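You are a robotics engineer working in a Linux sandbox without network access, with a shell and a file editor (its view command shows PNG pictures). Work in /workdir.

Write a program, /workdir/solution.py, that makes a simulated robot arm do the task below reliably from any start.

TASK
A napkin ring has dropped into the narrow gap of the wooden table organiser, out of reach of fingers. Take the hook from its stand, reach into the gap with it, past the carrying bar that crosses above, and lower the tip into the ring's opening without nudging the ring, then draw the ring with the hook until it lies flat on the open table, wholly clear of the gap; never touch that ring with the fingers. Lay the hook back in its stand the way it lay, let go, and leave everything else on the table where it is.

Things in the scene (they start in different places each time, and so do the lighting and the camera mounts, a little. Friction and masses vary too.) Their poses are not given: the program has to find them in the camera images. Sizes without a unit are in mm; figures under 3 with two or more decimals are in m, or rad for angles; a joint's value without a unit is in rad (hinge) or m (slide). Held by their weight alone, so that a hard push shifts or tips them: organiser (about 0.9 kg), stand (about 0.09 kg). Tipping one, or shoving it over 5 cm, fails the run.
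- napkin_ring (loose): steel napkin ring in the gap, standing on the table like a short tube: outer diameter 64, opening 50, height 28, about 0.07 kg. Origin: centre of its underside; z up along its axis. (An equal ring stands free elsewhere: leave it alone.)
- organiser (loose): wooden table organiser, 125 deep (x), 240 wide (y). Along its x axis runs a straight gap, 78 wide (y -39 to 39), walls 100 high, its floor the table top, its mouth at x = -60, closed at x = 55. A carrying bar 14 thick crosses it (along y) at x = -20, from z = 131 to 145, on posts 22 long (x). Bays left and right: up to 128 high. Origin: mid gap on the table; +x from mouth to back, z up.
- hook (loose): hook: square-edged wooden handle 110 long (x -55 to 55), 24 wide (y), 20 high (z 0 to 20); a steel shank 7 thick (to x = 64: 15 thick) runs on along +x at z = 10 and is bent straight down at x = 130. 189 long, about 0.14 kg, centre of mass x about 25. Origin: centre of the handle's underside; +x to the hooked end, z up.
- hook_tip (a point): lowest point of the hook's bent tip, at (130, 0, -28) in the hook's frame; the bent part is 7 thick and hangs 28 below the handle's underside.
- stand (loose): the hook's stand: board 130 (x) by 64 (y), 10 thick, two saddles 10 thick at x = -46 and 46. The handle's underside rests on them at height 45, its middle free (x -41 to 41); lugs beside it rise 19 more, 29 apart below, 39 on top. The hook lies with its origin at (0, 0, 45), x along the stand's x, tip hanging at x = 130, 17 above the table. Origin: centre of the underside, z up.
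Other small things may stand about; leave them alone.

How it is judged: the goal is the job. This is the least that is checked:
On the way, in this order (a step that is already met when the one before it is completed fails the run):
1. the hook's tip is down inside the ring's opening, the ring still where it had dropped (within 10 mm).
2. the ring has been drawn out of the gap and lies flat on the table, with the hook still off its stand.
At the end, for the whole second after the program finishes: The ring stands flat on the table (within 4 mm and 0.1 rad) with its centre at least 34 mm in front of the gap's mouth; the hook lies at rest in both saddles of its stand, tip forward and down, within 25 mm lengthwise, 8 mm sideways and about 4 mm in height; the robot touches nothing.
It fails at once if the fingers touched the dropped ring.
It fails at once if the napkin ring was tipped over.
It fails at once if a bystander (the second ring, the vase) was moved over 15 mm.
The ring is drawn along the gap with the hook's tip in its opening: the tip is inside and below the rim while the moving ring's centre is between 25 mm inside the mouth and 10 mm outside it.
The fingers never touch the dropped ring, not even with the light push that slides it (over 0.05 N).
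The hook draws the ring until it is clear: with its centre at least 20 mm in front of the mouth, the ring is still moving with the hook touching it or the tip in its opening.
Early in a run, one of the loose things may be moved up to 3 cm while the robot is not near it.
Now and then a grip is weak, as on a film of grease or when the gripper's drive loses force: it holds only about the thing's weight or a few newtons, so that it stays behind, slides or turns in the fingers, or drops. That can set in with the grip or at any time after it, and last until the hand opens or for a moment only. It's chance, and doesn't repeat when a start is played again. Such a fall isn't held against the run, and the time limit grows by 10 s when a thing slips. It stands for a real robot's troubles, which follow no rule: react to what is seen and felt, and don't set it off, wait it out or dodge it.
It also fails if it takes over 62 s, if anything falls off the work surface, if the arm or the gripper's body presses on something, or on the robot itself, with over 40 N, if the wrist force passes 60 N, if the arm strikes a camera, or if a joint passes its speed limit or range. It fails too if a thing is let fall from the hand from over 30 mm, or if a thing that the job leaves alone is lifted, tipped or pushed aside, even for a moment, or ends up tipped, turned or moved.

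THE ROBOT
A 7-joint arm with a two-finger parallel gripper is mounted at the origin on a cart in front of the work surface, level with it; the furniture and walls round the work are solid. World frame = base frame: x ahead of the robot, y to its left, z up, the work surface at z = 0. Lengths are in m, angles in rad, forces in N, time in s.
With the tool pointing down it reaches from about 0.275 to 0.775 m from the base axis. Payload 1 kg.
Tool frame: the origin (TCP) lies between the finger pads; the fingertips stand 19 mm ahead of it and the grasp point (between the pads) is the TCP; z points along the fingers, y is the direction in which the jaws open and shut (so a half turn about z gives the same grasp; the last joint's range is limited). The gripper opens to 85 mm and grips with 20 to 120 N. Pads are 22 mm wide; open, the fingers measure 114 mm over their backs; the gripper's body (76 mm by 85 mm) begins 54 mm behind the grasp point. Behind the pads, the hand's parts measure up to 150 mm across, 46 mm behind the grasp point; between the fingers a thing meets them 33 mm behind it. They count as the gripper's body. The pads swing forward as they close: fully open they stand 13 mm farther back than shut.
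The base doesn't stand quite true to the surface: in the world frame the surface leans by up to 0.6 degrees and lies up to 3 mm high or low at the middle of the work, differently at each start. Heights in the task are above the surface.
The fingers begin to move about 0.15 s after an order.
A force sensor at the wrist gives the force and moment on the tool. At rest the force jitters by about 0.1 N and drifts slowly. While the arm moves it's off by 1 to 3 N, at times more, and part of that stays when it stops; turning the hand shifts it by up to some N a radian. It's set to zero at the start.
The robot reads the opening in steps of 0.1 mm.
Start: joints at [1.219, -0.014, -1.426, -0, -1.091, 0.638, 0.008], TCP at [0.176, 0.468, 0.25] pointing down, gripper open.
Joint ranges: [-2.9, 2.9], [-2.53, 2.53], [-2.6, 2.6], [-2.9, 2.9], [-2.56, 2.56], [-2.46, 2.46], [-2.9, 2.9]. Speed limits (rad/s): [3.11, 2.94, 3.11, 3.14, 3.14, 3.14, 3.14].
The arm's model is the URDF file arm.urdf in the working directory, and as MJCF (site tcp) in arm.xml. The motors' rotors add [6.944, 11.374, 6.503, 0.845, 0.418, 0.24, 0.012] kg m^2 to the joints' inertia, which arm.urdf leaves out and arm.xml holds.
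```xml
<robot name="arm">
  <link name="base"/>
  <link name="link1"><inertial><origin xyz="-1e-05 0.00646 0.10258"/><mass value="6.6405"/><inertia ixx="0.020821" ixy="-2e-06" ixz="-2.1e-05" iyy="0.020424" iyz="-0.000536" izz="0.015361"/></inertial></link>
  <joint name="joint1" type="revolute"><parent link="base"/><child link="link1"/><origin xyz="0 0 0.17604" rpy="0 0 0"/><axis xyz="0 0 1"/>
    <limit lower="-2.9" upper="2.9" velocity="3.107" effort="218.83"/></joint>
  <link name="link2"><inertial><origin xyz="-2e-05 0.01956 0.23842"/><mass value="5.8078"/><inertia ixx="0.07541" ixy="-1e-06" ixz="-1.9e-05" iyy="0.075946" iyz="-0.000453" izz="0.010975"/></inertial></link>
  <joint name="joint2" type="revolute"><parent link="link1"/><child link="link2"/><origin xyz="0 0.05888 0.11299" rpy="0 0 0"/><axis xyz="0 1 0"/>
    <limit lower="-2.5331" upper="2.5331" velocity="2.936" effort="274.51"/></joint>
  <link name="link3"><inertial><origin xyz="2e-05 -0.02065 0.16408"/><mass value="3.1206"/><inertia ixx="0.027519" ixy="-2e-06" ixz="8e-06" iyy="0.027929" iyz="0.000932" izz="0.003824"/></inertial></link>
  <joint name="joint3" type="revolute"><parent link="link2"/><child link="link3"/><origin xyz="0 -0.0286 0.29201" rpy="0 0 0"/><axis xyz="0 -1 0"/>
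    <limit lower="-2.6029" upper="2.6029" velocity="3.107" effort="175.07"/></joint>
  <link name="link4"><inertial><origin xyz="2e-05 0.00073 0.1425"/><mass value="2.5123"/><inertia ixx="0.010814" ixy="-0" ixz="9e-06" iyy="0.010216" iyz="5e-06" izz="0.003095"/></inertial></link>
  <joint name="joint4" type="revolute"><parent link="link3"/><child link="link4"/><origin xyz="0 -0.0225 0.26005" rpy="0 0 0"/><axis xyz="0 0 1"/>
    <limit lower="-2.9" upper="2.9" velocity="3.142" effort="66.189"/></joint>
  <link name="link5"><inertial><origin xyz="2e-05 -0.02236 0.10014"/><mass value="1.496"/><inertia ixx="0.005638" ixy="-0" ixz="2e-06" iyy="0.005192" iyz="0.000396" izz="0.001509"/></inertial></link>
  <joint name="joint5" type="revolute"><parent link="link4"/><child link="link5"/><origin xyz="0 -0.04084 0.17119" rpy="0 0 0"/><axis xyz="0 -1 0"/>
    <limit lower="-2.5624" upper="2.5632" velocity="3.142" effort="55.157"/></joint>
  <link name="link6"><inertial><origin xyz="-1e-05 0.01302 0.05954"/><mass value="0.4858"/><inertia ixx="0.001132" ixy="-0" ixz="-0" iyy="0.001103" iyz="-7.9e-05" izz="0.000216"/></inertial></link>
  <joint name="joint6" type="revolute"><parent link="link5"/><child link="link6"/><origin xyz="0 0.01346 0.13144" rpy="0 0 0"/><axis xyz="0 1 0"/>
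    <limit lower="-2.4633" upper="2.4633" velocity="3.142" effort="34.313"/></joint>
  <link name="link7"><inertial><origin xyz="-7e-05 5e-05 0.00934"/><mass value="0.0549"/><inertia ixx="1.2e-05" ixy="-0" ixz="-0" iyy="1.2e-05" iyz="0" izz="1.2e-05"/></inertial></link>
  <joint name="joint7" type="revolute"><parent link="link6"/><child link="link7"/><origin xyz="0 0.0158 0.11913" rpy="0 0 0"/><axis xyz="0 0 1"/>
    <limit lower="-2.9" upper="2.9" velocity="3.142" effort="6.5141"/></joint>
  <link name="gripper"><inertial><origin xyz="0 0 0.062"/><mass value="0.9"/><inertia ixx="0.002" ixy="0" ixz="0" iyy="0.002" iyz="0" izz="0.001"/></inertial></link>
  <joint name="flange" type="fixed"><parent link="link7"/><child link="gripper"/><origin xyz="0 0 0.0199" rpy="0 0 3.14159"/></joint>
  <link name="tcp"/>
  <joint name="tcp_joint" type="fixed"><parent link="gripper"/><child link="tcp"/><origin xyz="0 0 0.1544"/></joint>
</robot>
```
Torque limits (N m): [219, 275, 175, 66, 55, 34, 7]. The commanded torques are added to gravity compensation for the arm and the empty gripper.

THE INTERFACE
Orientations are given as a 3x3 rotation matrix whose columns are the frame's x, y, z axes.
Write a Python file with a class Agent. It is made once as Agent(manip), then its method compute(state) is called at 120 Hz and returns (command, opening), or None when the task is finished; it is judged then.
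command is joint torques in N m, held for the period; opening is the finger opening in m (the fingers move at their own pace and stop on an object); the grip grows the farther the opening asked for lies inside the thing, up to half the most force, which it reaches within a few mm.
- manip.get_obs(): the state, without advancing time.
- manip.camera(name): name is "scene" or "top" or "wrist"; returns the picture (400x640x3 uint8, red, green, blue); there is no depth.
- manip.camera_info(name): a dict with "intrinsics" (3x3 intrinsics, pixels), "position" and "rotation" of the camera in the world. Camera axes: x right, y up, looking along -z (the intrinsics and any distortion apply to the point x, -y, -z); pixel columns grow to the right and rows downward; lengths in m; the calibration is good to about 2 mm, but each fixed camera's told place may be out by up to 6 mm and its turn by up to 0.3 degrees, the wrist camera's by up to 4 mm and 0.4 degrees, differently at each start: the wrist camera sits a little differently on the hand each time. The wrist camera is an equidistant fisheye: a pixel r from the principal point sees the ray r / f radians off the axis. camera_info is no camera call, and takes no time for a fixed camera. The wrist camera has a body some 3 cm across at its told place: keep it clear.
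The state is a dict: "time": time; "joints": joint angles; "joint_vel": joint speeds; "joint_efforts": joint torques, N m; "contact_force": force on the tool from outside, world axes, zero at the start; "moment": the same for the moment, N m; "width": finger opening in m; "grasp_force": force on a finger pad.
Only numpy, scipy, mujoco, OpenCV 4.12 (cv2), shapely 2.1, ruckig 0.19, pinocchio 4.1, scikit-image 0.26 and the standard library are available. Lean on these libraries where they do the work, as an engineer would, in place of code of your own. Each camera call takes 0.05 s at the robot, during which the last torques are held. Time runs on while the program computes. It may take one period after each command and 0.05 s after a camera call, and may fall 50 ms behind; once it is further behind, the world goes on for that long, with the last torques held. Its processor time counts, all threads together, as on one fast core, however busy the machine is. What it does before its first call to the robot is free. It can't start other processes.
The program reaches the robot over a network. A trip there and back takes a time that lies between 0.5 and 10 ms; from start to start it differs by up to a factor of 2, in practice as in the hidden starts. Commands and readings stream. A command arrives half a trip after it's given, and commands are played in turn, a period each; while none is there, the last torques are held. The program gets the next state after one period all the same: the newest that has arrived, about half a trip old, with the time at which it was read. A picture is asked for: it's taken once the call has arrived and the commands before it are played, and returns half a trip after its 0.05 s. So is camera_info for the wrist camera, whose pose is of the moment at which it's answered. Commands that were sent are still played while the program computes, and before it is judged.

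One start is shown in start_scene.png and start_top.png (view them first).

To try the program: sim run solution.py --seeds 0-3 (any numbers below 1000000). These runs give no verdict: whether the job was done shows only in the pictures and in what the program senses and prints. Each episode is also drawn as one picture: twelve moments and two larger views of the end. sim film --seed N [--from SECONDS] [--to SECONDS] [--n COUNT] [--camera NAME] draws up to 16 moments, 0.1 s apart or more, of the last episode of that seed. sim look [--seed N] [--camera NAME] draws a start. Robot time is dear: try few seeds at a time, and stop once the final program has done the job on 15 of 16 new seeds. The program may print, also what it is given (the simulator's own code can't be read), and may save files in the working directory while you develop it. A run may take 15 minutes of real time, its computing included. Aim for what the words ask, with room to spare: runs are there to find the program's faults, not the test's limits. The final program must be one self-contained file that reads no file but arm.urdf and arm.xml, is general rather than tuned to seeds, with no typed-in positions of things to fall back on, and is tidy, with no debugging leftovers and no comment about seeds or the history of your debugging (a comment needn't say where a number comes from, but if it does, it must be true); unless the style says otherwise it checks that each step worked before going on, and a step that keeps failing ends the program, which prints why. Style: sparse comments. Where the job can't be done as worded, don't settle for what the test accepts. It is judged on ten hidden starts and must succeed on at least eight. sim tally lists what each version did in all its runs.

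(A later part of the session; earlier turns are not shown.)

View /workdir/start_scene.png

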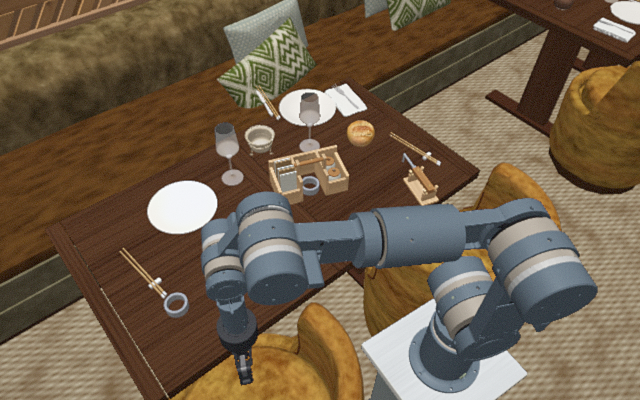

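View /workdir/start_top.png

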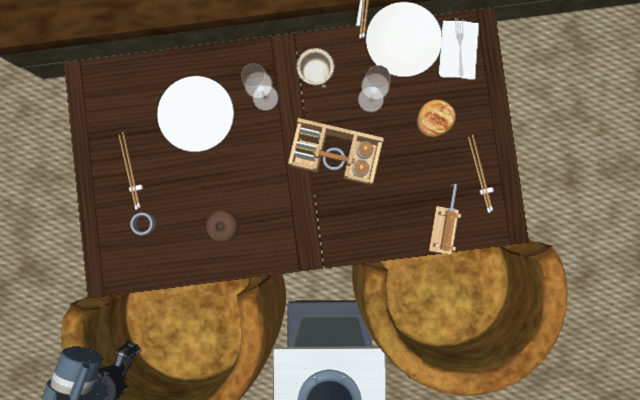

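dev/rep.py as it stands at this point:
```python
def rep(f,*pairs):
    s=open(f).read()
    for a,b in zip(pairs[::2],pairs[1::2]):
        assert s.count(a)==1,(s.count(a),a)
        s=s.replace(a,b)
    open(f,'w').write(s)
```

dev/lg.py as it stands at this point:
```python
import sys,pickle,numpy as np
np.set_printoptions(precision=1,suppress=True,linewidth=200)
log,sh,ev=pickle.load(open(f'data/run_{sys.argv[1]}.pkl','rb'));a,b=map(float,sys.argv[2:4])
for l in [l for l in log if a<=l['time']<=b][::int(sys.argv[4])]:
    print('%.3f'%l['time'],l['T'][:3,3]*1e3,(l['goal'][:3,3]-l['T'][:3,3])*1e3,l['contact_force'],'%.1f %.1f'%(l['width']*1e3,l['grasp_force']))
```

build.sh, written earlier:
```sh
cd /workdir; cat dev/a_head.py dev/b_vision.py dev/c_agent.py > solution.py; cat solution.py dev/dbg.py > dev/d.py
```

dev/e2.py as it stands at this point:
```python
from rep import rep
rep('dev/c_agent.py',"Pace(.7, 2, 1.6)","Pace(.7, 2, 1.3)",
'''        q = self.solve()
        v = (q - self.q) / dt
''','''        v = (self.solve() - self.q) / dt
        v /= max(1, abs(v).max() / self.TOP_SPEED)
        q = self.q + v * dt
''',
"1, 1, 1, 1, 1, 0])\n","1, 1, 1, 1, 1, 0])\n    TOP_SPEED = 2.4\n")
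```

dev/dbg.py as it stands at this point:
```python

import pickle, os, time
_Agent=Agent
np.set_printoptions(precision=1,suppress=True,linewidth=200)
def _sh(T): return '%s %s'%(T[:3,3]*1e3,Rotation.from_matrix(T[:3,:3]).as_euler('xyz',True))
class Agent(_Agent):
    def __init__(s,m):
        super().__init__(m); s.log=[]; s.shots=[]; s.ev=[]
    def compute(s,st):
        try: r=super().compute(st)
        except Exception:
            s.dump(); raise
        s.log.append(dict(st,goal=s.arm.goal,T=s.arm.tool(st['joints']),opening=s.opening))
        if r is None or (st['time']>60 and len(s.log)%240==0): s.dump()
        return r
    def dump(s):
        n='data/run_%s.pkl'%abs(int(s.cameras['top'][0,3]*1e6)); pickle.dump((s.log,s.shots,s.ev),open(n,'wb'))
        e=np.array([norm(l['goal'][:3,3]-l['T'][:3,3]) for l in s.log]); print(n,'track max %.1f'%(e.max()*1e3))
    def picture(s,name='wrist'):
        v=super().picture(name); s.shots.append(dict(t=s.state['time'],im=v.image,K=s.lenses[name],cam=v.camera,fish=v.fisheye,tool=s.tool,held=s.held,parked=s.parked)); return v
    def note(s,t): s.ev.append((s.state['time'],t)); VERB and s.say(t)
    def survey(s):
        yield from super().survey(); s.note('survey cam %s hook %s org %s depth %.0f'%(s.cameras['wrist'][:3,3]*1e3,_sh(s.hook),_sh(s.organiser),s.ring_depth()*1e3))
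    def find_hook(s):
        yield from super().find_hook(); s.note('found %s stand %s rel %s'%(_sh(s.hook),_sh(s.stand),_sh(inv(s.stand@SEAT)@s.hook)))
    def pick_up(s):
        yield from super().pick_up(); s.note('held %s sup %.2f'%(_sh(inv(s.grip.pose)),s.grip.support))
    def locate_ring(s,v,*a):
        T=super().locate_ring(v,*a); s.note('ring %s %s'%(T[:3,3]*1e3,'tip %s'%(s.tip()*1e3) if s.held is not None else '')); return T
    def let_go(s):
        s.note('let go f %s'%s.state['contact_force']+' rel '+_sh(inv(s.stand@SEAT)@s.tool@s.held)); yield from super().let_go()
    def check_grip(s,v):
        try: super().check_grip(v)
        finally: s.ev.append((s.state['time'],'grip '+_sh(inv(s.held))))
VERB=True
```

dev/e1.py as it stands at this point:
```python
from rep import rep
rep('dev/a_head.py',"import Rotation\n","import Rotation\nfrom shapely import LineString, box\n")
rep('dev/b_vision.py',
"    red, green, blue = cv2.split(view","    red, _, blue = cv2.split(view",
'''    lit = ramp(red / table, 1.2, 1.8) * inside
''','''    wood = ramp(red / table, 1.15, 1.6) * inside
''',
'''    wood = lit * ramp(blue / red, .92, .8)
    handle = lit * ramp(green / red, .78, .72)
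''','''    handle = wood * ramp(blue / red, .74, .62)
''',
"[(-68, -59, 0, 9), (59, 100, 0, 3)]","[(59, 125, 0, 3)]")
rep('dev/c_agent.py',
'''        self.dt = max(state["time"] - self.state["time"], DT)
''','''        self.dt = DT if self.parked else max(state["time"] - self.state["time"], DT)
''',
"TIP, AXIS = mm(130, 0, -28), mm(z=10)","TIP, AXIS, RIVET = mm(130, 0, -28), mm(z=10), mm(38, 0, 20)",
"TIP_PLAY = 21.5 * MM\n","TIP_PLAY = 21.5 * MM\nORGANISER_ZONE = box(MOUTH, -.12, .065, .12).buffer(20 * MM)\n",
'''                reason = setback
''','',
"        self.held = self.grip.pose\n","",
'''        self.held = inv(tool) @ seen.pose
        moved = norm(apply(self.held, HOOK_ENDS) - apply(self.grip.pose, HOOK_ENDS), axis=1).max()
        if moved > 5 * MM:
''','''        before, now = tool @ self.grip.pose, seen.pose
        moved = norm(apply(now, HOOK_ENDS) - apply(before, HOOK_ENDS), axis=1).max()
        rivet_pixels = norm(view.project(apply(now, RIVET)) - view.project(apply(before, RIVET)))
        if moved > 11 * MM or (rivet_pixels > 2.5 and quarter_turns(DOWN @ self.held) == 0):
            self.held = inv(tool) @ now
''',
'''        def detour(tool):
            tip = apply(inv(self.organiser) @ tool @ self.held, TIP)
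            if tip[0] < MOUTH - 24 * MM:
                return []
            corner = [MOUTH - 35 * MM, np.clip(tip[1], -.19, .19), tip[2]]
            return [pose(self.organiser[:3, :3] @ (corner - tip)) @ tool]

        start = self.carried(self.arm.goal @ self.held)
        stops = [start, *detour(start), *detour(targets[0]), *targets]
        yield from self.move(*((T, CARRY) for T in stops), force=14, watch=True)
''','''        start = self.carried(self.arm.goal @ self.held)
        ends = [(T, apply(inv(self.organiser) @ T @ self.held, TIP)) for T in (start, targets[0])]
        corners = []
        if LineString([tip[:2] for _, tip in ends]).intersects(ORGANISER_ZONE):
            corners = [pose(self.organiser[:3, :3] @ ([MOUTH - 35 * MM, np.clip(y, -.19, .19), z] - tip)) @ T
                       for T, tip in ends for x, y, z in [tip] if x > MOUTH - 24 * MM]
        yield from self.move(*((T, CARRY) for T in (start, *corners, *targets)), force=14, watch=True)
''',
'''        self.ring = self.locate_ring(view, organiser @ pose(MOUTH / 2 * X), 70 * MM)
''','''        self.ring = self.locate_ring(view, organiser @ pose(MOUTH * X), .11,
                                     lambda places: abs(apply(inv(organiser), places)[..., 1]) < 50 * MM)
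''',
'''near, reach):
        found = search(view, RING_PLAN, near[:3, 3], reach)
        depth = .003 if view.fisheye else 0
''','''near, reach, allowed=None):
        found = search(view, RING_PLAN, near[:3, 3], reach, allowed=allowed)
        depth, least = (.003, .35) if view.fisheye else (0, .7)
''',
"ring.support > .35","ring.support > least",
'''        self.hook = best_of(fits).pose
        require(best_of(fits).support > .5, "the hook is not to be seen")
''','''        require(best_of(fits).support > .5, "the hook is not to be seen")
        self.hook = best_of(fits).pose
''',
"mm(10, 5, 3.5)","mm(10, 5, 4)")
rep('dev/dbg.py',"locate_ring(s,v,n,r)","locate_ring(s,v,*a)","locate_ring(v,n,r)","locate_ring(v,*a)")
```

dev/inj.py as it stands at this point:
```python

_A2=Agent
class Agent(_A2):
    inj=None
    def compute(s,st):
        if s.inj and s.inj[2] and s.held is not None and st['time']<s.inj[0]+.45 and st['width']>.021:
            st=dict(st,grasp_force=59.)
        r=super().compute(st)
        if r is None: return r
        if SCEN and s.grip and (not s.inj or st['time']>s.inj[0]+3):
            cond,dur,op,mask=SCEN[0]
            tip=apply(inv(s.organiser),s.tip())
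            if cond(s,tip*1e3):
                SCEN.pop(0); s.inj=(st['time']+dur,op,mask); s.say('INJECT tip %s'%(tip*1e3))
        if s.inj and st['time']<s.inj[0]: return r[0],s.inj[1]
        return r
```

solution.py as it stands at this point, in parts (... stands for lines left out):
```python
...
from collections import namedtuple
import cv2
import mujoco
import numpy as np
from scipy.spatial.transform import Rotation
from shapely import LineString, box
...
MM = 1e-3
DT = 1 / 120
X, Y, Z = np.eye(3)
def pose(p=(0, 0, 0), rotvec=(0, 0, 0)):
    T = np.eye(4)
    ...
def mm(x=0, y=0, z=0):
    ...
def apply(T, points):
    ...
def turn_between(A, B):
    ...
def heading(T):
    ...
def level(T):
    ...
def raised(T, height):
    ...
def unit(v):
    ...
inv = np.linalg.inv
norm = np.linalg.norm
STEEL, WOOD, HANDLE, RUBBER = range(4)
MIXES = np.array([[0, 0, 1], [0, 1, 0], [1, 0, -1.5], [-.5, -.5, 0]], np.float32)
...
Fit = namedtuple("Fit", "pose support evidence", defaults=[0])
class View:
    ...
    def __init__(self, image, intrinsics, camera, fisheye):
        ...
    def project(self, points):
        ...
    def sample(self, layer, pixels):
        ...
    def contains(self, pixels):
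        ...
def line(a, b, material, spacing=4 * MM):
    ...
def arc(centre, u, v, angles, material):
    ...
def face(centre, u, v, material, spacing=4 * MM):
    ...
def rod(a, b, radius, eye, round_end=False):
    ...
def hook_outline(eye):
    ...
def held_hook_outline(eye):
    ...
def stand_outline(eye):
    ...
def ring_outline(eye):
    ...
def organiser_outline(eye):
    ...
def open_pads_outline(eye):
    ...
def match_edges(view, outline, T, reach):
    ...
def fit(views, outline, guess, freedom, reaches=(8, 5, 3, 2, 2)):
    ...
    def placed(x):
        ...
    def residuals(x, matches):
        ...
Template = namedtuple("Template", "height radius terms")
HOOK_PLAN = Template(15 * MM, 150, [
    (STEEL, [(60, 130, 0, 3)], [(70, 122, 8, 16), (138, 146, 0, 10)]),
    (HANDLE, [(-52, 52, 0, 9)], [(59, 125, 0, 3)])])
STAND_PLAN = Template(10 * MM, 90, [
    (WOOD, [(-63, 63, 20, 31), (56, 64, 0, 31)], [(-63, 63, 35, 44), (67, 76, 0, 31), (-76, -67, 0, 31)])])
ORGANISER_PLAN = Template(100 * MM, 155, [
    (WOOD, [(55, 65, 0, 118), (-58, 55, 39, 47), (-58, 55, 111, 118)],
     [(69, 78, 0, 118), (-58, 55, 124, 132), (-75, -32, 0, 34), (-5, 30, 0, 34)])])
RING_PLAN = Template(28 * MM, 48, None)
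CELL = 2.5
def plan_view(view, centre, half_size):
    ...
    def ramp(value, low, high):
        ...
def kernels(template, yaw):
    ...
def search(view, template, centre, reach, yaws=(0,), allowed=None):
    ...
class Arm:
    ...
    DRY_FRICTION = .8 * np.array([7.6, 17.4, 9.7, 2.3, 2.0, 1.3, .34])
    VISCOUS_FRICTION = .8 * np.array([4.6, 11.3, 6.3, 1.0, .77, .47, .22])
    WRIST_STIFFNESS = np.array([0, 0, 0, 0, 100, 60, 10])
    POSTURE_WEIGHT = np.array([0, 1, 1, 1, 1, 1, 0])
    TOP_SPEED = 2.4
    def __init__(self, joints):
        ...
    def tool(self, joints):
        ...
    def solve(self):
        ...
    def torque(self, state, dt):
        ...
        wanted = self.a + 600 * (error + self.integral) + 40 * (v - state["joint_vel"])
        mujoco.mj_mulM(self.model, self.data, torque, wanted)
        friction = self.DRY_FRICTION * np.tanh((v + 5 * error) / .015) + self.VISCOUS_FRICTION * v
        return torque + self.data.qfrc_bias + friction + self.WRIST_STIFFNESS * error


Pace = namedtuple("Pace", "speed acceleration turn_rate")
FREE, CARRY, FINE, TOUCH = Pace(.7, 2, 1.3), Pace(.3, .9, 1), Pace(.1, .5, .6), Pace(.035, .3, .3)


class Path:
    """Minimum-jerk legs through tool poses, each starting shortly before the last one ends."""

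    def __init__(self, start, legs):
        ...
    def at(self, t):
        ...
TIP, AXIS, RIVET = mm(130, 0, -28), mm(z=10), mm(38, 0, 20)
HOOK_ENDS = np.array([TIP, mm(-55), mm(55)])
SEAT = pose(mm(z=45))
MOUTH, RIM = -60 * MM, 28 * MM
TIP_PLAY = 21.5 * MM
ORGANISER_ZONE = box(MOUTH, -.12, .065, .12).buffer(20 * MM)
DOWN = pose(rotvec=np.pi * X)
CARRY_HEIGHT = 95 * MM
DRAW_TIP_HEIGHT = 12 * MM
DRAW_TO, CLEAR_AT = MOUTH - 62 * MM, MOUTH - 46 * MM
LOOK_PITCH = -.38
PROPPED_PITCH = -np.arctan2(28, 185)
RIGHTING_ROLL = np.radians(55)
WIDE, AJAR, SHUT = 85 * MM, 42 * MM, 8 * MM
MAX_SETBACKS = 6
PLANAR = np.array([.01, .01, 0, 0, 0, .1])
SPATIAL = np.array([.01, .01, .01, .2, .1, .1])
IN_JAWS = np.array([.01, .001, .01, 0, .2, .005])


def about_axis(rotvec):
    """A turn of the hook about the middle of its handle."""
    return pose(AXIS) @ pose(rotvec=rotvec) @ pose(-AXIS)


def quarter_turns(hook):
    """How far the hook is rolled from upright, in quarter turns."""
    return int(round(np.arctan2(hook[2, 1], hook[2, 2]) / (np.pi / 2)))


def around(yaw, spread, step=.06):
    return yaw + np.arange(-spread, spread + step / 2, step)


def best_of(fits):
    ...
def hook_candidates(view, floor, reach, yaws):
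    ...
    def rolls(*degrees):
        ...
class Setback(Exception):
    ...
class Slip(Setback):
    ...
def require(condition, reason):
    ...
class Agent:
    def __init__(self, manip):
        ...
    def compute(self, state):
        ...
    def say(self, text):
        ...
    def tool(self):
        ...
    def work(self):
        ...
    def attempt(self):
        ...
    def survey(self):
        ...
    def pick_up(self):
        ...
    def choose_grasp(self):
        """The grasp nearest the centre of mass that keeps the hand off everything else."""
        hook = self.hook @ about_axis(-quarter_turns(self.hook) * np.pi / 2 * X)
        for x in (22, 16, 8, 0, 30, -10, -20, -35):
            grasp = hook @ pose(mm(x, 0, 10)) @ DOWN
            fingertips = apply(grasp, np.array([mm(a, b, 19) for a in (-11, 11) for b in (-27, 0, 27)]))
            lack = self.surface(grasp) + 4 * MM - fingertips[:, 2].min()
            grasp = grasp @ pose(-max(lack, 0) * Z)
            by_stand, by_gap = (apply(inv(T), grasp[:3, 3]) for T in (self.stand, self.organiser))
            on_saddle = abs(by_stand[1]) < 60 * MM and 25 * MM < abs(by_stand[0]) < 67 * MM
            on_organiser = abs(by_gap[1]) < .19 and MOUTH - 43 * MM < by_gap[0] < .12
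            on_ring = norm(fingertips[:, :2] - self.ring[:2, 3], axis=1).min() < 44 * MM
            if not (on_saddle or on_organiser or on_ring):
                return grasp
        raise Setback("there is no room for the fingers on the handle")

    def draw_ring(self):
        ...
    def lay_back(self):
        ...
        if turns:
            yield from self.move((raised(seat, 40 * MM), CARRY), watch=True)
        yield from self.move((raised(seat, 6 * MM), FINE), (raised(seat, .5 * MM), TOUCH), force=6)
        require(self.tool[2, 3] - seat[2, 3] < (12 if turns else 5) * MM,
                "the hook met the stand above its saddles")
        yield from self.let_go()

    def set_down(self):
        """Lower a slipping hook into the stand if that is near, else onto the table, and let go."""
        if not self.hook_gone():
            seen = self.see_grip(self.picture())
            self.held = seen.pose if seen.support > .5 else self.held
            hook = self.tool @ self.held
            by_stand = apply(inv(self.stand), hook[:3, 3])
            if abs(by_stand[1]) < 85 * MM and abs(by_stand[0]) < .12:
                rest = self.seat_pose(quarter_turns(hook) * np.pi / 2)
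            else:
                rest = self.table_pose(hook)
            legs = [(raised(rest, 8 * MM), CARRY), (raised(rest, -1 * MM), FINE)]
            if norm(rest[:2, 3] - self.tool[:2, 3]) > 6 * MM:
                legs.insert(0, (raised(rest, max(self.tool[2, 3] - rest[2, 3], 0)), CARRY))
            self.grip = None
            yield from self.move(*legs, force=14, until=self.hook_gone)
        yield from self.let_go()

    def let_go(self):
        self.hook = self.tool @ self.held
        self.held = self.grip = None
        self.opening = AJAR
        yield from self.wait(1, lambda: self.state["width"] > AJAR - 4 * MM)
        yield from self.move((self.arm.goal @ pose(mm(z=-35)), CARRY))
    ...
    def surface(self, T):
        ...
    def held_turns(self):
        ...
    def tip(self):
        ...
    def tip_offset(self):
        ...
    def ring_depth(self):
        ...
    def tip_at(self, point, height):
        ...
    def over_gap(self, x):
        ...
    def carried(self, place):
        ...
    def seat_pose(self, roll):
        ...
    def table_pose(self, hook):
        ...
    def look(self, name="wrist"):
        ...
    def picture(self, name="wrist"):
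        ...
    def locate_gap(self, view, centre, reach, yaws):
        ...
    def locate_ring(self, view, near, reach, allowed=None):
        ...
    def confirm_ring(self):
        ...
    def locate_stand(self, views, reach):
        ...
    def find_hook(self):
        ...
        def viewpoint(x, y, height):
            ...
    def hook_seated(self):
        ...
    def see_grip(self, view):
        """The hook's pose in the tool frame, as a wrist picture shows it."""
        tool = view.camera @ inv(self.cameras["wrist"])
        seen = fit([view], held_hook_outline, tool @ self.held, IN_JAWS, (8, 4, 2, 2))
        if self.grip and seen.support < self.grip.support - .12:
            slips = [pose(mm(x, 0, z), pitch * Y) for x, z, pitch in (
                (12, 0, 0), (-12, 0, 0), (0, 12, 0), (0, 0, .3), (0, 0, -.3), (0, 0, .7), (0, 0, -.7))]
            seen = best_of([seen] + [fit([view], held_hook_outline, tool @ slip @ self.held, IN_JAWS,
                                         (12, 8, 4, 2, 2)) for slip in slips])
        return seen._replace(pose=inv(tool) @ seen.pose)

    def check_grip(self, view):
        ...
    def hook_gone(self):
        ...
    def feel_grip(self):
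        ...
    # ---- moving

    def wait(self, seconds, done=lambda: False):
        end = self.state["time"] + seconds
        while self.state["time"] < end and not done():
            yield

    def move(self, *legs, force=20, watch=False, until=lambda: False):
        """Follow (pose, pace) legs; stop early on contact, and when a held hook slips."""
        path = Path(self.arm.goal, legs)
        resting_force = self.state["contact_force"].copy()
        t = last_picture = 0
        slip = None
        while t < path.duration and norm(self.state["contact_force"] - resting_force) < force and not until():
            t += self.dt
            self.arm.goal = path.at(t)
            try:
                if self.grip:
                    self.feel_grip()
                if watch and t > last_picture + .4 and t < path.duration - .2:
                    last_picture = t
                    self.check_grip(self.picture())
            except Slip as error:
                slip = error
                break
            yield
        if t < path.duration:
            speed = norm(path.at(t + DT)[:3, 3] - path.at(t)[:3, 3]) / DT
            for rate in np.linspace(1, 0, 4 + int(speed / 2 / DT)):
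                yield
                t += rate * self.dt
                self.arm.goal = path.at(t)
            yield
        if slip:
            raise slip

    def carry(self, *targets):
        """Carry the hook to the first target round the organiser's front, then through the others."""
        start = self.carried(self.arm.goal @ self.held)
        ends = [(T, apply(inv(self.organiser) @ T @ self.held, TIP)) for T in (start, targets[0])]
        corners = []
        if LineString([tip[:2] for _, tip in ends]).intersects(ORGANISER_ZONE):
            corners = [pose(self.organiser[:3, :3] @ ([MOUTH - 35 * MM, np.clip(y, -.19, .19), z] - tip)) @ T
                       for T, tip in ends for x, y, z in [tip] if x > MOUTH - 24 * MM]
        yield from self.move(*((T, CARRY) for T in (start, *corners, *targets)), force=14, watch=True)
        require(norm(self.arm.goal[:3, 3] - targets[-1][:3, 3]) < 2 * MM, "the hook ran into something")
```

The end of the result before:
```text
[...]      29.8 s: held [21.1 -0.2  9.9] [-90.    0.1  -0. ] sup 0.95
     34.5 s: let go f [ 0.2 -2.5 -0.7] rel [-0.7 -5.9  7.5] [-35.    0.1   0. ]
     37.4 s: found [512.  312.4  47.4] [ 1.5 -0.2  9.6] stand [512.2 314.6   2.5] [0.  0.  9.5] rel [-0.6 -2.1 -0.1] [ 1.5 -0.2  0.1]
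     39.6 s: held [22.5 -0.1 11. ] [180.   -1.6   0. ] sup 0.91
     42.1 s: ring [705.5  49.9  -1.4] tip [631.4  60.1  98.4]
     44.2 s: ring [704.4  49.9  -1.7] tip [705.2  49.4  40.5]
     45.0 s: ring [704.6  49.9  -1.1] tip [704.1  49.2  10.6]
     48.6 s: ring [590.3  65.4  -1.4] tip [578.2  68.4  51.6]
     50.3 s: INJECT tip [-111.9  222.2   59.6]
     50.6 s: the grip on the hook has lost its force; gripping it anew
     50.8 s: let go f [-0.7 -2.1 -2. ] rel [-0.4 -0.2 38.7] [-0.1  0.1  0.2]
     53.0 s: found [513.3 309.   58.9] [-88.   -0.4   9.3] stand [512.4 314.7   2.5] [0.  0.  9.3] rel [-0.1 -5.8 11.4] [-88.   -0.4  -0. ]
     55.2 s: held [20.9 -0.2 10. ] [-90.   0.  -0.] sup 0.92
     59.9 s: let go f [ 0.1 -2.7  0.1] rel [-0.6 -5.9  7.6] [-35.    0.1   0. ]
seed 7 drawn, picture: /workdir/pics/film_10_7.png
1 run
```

```bash
cd /workdir; sim film --seed 7 --from 13.8 --to 28 --n 16 --camera scene;  sim film --seed 6 --from 7 --to 18 --n 16 --camera top
```

```text
picture: /workdir/pics/part_0_7.png
picture: /workdir/pics/part_1_6.png
```

View /workdir/pics/part_0_7.png

View /workdir/pics/part_1_6.png

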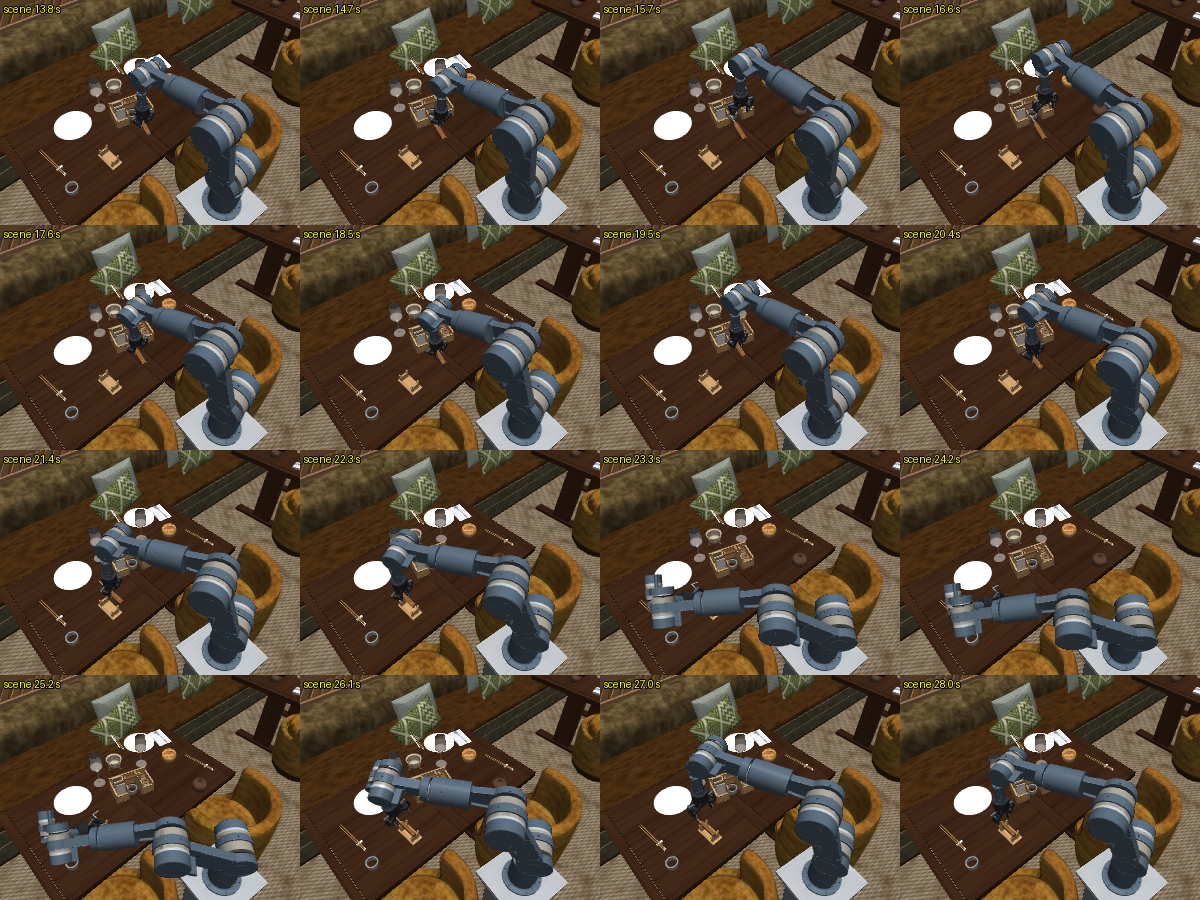

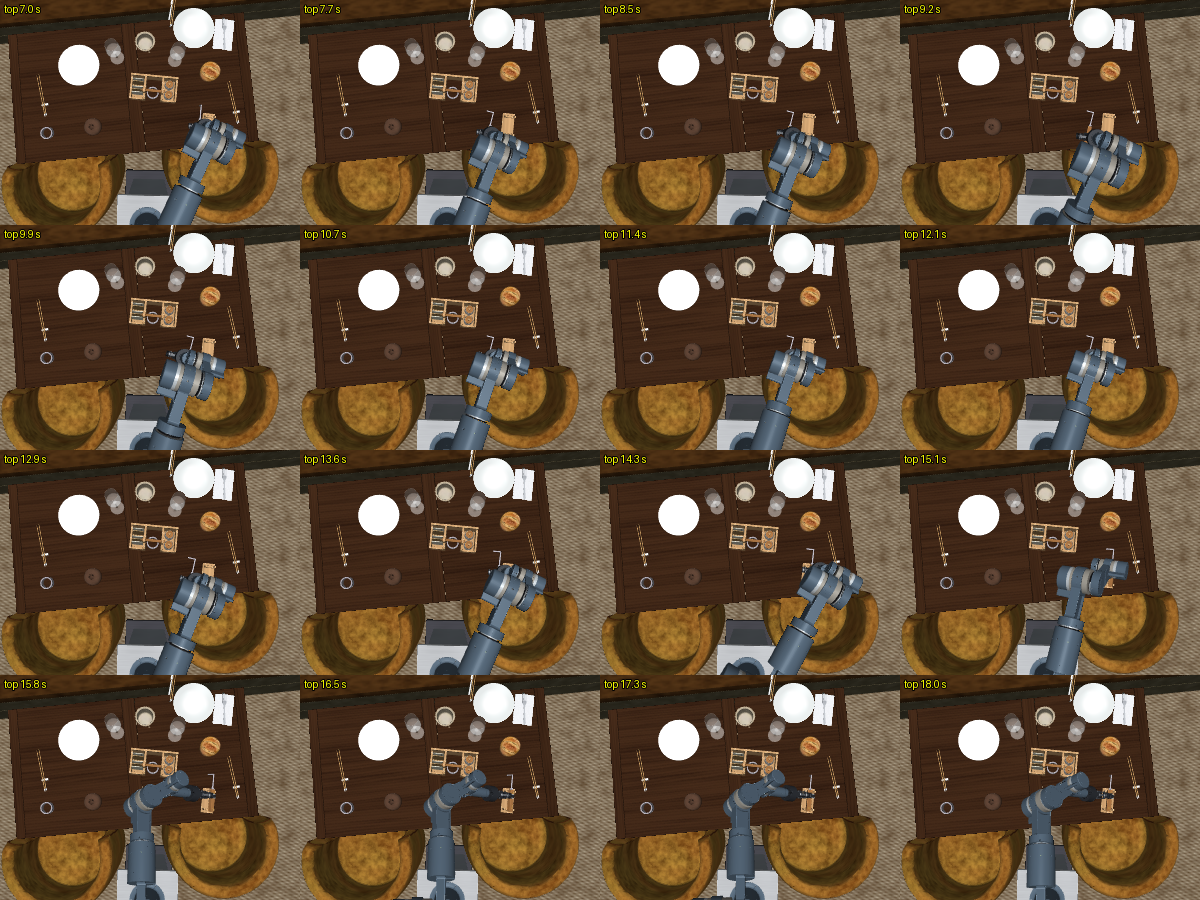

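```bash
cd /workdir; cat > dev/e5.py <<'E'
from rep import rep
s=open('dev/c_agent.py').read()
def between(a,b): return s[s.index(a):s.index(b)]
rep('dev/c_agent.py',
between("    def set_down","    def let_go"),'''    def set_down(self):
        """Lower a slipping hook into the stand if that is near, else onto the table, and let go."""
        if not self.hook_gone():
            seen = self.see_grip((yield from self.look()))
            self.held, self.grip = seen.pose if seen.support > .5 else self.held, None
            hook = self.tool @ self.held
            by_stand = apply(inv(self.stand), hook[:3, 3])
            if abs(by_stand[1]) < 85 * MM and abs(by_stand[0]) < .12:
                rest = self.seat_pose(roll_of(hook))
            else:
                rest = self.table_pose(hook)
            height = max(self.tool[2, 3] - rest[2, 3], 0)
            legs = [(raised(rest, min(height, 18 * MM)), BRISK), (rest, TOUCH)]
            if norm(rest[:2, 3] - self.tool[:2, 3]) > 6 * MM:
                legs.insert(0, (raised(rest, height), CARRY))
            yield from self.move(*legs, force=12, until=self.hook_gone)
        yield from self.let_go()

''',
'''def quarter_turns(hook):
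    """How far the hook is rolled from upright, in quarter turns."""
    return int(round(np.arctan2(hook[2, 1], hook[2, 2]) / (np.pi / 2)))
''','''def roll_of(hook):
    return np.arctan2(hook[2, 1], hook[2, 2])


def quarter_turns(hook):
    """How far the hook is rolled from upright, in quarter turns."""
    return int(round(roll_of(hook) / (np.pi / 2)))
''',
"FREE, CARRY, FINE, TOUCH = Pace(.7, 2, 1.3), Pace(.3, .9, 1), Pace(.1, .5, .6), Pace(.035, .3, .3)",
"FREE, CARRY, BRISK = Pace(.7, 2, 1.3), Pace(.3, .9, 1), Pace(.15, .9, 1)\nFINE, TOUCH = Pace(.1, .5, .6), Pace(.045, .3, .3)",
"seen = fit([view], held_hook_outline, tool @ self.held,","outline = hook_outline if self.held_turns() else held_hook_outline\n        seen = fit([view], outline, tool @ self.held,",
'''[fit([view], held_hook_outline, tool @ slip @ self.held, IN_JAWS,
                                         (12, 8, 4, 2, 2)) for slip in slips])''','''[fit([view], outline, tool @ slip @ self.held, IN_JAWS, (12, 8, 4, 2, 2))
                                     for slip in slips])''',
"min() < 44 * MM","min() < 52 * MM",
between("    def move(self","    def carry("),'''    def move(self, *legs, force=20, watch=False, until=lambda: False):
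        """Follow (pose, pace) legs; stop early on contact, and when a held hook slips."""
        path = Path(self.arm.goal, legs)
        resting_force = self.state["contact_force"].copy()
        t = last_picture = 0
        while t < path.duration:
            if norm(self.state["contact_force"] - resting_force) > force or until():
                yield from self.brake(path, t, 6)
                return
            try:
                if self.grip:
                    self.feel_grip()
                if watch and last_picture + .4 < t < path.duration - .2:
                    last_picture = t
                    self.check_grip(self.picture())
            except Slip:
                yield from self.brake(path, t, 2)
                raise
            t += self.dt
            self.arm.goal = path.at(t)
            yield

    def brake(self, path, t, deceleration):
        speed = norm(path.at(t + DT)[:3, 3] - path.at(t)[:3, 3]) / DT
        spin = norm(turn_between(path.at(t), path.at(t + DT))) / DT
        for rate in np.linspace(1, 0, 2 + int((speed + .3 * spin) / deceleration / DT))[1:]:
            t += rate * self.dt
            self.arm.goal = path.at(t)
            yield

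''')
rep('dev/dbg.py',"if r is None or (st['time']>60 and len(s.log)%240==0): s.dump()","if r is None or (st['time']>61.5 and not s.dumped): s.dump()",
"    def dump(s):\n","    dumped=False\n    def dump(s):\n        s.dumped=True\n",
"pickle.dump((s.log,s.shots,s.ev)","pickle.dump((s.log,[x for i,x in enumerate(s.shots) if x['parked'] or len(s.shots)<70][-70:],s.ev)")
E
PYTHONPATH=dev python dev/e5.py; sh dev/build.sh; rm data/run_*[0-9].pkl.tmp 2>/dev/null; ls -la data
cat > dev/mk.sh <<'E'
(cat dev/d.py dev/inj.py; echo "SCEN=[$2]") > dev/$1.py
E
sh dev/mk.sh i3 "(lambda s,t:abs(t[1])<200,.12,.0238,1),(lambda s,t:t[2]<20 and t[0]<-50 and abs(t[1])<20 and s.gap_measured,.12,.0238,1),(lambda s,t:s.ring_clear and abs(t[1])>100,.2,.0238,1)"
sim run dev/i3.py --seeds 8
```

```text
total 348312
drwxr-xr-x 2 agent agent     4096 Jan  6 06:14 .
drwxr-xr-x 5 agent agent     4096 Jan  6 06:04 ..
-rw-r--r-- 1 agent agent  2305668 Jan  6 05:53 p0.pkl
-rw-r--r-- 1 agent agent 16696010 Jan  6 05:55 p1.pkl
-rw-r--r-- 1 agent agent 61069426 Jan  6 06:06 run_502914.pkl
-rw-r--r-- 1 agent agent 57157945 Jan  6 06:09 run_511198.pkl
-rw-r--r-- 1 agent agent 27795331 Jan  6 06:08 run_515112.pkl
-rw-r--r-- 1 agent agent 67108864 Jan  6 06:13 run_520478.pkl
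-rw-r--r-- 1 agent agent 67108864 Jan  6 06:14 run_521715.pkl
-rw-r--r-- 1 agent agent 26208227 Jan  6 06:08 run_537284.pkl
-rw-r--r-- 1 agent agent 31199267 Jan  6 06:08 run_538703.pkl
seed 8: ran (23.14 s, 0.84 s of it while the program computed)
  peaks (forces smoothed over 0.04 s; joint_speed as a share of its limit): {'wrist_N': 9.42, 'joint_speed': 0.64}
  printed:
      0.1 s: ring [691.2  54.3   0. ] 
      0.1 s: survey cam [  72.6    0.6 -122. ] hook [ 516.9 -328.    45. ] [ 0.   0.  -4.2] org [700.1  55.1   0. ] [ 0.  0. 10.] depth -9
      3.8 s: found [ 516.7 -325.    44.2] [-0.6  0.1 -3.9] stand [ 516.9 -325.    -0.8] [ 0.   0.  -3.8] rel [-0.3  0.   0. ] [-0.6  0.1 -0.1]
      6.0 s: held [22.7  0.  10.9] [-180.    -1.1   -0.1] sup 0.90
      6.5 s: ring [691.2  54.3   0. ] tip [ 646.3 -334.8   56. ]
      7.7 s: INJECT tip [-103.4 -199.7   56.5]
      9.4 s: ring [692.1  57.   -2.8] tip [622.1  41.3  99.3]
     11.5 s: ring [691.6  57.3  -3.7] tip [692.   57.6  39.3]
     12.2 s: ring [691.7  57.4  -3.5] tip [691.3  58.1   8.7]
     13.2 s: INJECT tip [-50.5   0.9  11.3]
     15.8 s: ring [581.8  36.5  -3.5] tip [570.1  35.   49.1]
     16.7 s: INJECT tip [-129.4 -109.    57.6]
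     19.5 s: let go f [-1.4  4.1 -1.1] rel [-0.1  0.4  0.7] [ 0.1  0.  -0.1]
     21.7 s: found [ 517.  -325.1   44.2] [-1.8  0.2 -4.1] stand [ 517.  -325.    -0.8] [ 0.   0.  -3.8] rel [ 0.  -0.2  0. ] [-1.8  0.2 -0.2]
     21.8 s: ring [581.3  33.6   0. ] 
     21.8 s: done: the ring is clear of the gap and the hook lies in its stand
    data/run_507723.pkl track max 6.3
seed 8 drawn, picture: /workdir/pics/film_11_8.png
1 run
```

```bash
cd /workdir; rm data/run_520478.pkl data/run_521715.pkl; python dev/lg.py 507723 16.8 17.2 3; sh dev/mk.sh i3 "(lambda s,t:abs(t[1])<200,.07,.0246,1),(lambda s,t:t[0]>-55 and abs(t[1])<20 and s.gap_measured,.06,.0246,1),(lambda s,t:s.ring_clear and abs(t[1])>100,.09,.0246,1)"
sed -i "s/st\['time'\]<s.inj\[0\]+.45 and st\['width'\]>.021:/st['time']<s.inj[0]+.45 and st['width']>.021:\n            s.real=st['grasp_force']/" dev/i3.py
sim run dev/i3.py --seeds 9
```

```text
16.800 [ 491.6 -110.2   92.9] [ 0.5 -2.9 -0. ] [-1.4  4.6  0.2] 23.2 59.0
16.825 [ 493.2 -117.5   93. ] [ 0.5 -2.9 -0. ] [-1.2  3.4 -0.7] 23.2 59.0
16.850 [ 494.8 -124.8   93. ] [ 0.5 -3.   0. ] [-1.5  4.  -2.2] 23.2 59.0
16.875 [ 496.4 -132.1   93. ] [ 0.5 -2.9  0. ] [-0.6  4.2 -1.9] 23.7 59.0
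16.900 [ 498.  -139.4   93. ] [ 0.5 -2.9  0. ] [-1.   4.2 -1.3] 23.9 59.0
16.925 [ 499.6 -146.6   93.1] [ 0.5 -2.9  0. ] [-0.6  5.4  0.4] 23.9 59.0
16.950 [ 501.2 -153.8   93.1] [ 0.5 -2.8  0.1] [-0.7  5.4 -0. ] 23.9 59.0
16.975 [ 502.7 -160.8   93.1] [ 0.5 -2.8  0.1] [-0.9  4.2 -0.4] 23.9 59.0
17.000 [ 504.2 -167.6   93.1] [ 0.5 -2.8  0.1] [-1.1  3.3 -0.4] 23.9 59.0
17.025 [ 505.8 -174.3   93.2] [ 0.5 -2.7  0.1] [-1.8  3.4  0.9] 23.9 59.0
17.100 [ 510.1 -193.3   93.3] [ 0.2 -2.5 -0. ] [-1.9  5.3  2.1] 23.2 59.0
17.125 [ 511.5 -199.2   93.4] [ 0.2 -2.4 -0. ] [-0.8  4.1 -0.7] 23.2 59.0
17.150 [ 512.7 -204.7   93.4] [ 0.1 -2.4 -0.1] [-0.8  5.1 -1.1] 23.2 59.0
17.175 [ 513.8 -210.1   93.5] [ 0.2 -2.3 -0.1] [-0.1  5.6 -0.1] 23.2 59.0
17.200 [ 514.9 -215.2   93.5] [ 0.2 -2.1 -0.1] [-0.9  4.5 -0.3] 23.2 59.0
seed 9: ran (49.62 s, 1.63 s of it while the program computed)
  peaks (forces smoothed over 0.04 s; joint_speed as a share of its limit): {'wrist_N': 12.85, 'joint_speed': 0.64}
  printed:
      0.1 s: ring [716.3 -26.4   0. ] 
      0.1 s: survey cam [  71.7   -2.4 -121.7] hook [ 513.7 -288.6   45. ] [ 0.   0.  11.7] org [722.6 -23.7   0. ] [0.  0.  9.4] depth -7
      3.5 s: found [ 508.7 -290.7   45.1] [-1.8  0.1 12. ] stand [ 509.2 -290.2    0.1] [ 0.  0. 12.] rel [-0.6 -0.4  0. ] [-1.8  0.1 -0. ]
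      5.8 s: held [23.6 -0.  11. ] [180.   -1.4   0. ] sup 0.71
      6.4 s: ring [716.3 -26.4   0. ] tip [ 636.1 -264.3   56.8]
      6.8 s: INJECT tip [-121.  -199.    57.2]
      7.0 s: the hook has shifted 14 mm in the fingers; gripping it anew
      7.7 s: let go f [ 1.7 -0.6  4.7] rel [-1.9  0.5 19.9] [0.2 0.1 0.1]
      9.8 s: found [ 512.3 -289.4   53.5] [-3.3 10.8 13.2] stand [ 510.6 -301.1    0.1] [ 0.   0.  25.2] rel [6.5 9.8 8.5] [ -3.3  10.8 -12. ]
     12.1 s: held [17.5  0.  11.1] [180.   -1.3   0.1] sup 0.83
     13.0 s: ring [716.3 -26.4   0. ] tip [ 627.7 -246.6   57.1]
     15.1 s: ring [711.2 -28.1  -2.1] tip [644.2 -36.6 101.5]
     16.3 s: INJECT tip [-55.   -0.   51.2]
     16.7 s: the grip on the hook has lost its force; gripping it anew
     16.7 s: let go f [-0.1 -1.7 -0.2] rel [154.6 202.6  26.5] [  0.   -0.  -15.6]
     18.8 s: found [565.9 -52.4   6.8] [ 0.  -8.3  9.7] stand [ 510.6 -301.1    0.1] [ 0.   0.  25.2] rel [155.7 201.5 -38.3] [  0.   -8.3 -15.5]
     21.1 s: held [24.4  0.  15.7] [-180.    -2.8   -0. ] sup 0.90
     22.4 s: the hook has shifted 29 mm in the fingers; gripping it anew
     23.5 s: let go f [ 2.4 -0.4 10.8] rel [ 99.  219.8 -31.1] [  0.   -8.7 -15.6]
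     26.0 s: found [508.4 -60.2   7.9] [-0.8 -8.1  9.5] stand [ 510.6 -301.1    0.1] [ 0.   0.  25.2] rel [100.4 218.9 -37.2] [ -0.8  -8.1 -15.7]
     28.3 s: held [23.1  0.  12.9] [180.  -1.   0.] sup 0.64
     28.9 s: the hook has shifted 12 mm in the fingers; gripping it anew
     29.9 s: let go f [ 2.4 -1.9 10.1] rel [102.8 218.3 -32.9] [ -0.  -14.1 -15.8]
     32.3 s: found [511.8 -60.2   8. ] [-1.4 -7.9  9.3] stand [ 510.6 -301.1    0.1] [ 0.   0.  25.2] rel [103.5 217.5 -37.1] [ -1.4  -7.9 -15.8]
     34.6 s: held [23.   0.  12.9] [-180.   -1.   -0.] sup 0.62
     36.4 s: ring [708.5 -28.3  -3.3] tip [640.5 -38.1  97.3]
     38.5 s: ring [707.5 -28.4  -3.9] tip [708.3 -27.9  38.7]
     39.2 s: ring [707.4 -28.4  -3.9] tip [707.3 -27.7   8.5]
     42.8 s: ring [597.6 -45.1  -3.4] tip [586.4 -46.7  48.8]
     43.7 s: INJECT tip [-153.  -100.3   58. ]
     44.1 s: the hook has shifted 8 mm in the fingers; gripping it anew
     45.8 s: let go f [-0.4 -0.9  2.6] rel [-1.2 -0.1  0.7] [ 0.   0.1 -0.2]
     48.0 s: found [ 512.6 -301.    44.9] [-2.3 -0.2 25. ] stand [ 510.3 -300.8    0.1] [ 0.   0.  25.5] rel [ 2.  -1.2 -0.2] [-2.3 -0.2 -0.5]
     48.1 s: ring [602.8 -43.    0. ] 
     48.1 s: done: the ring is clear of the gap and the hook lies in its stand
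    data/run_508849.pkl track max 6.3
seed 9 drawn, picture: /workdir/pics/film_12_9.png
1 run
```

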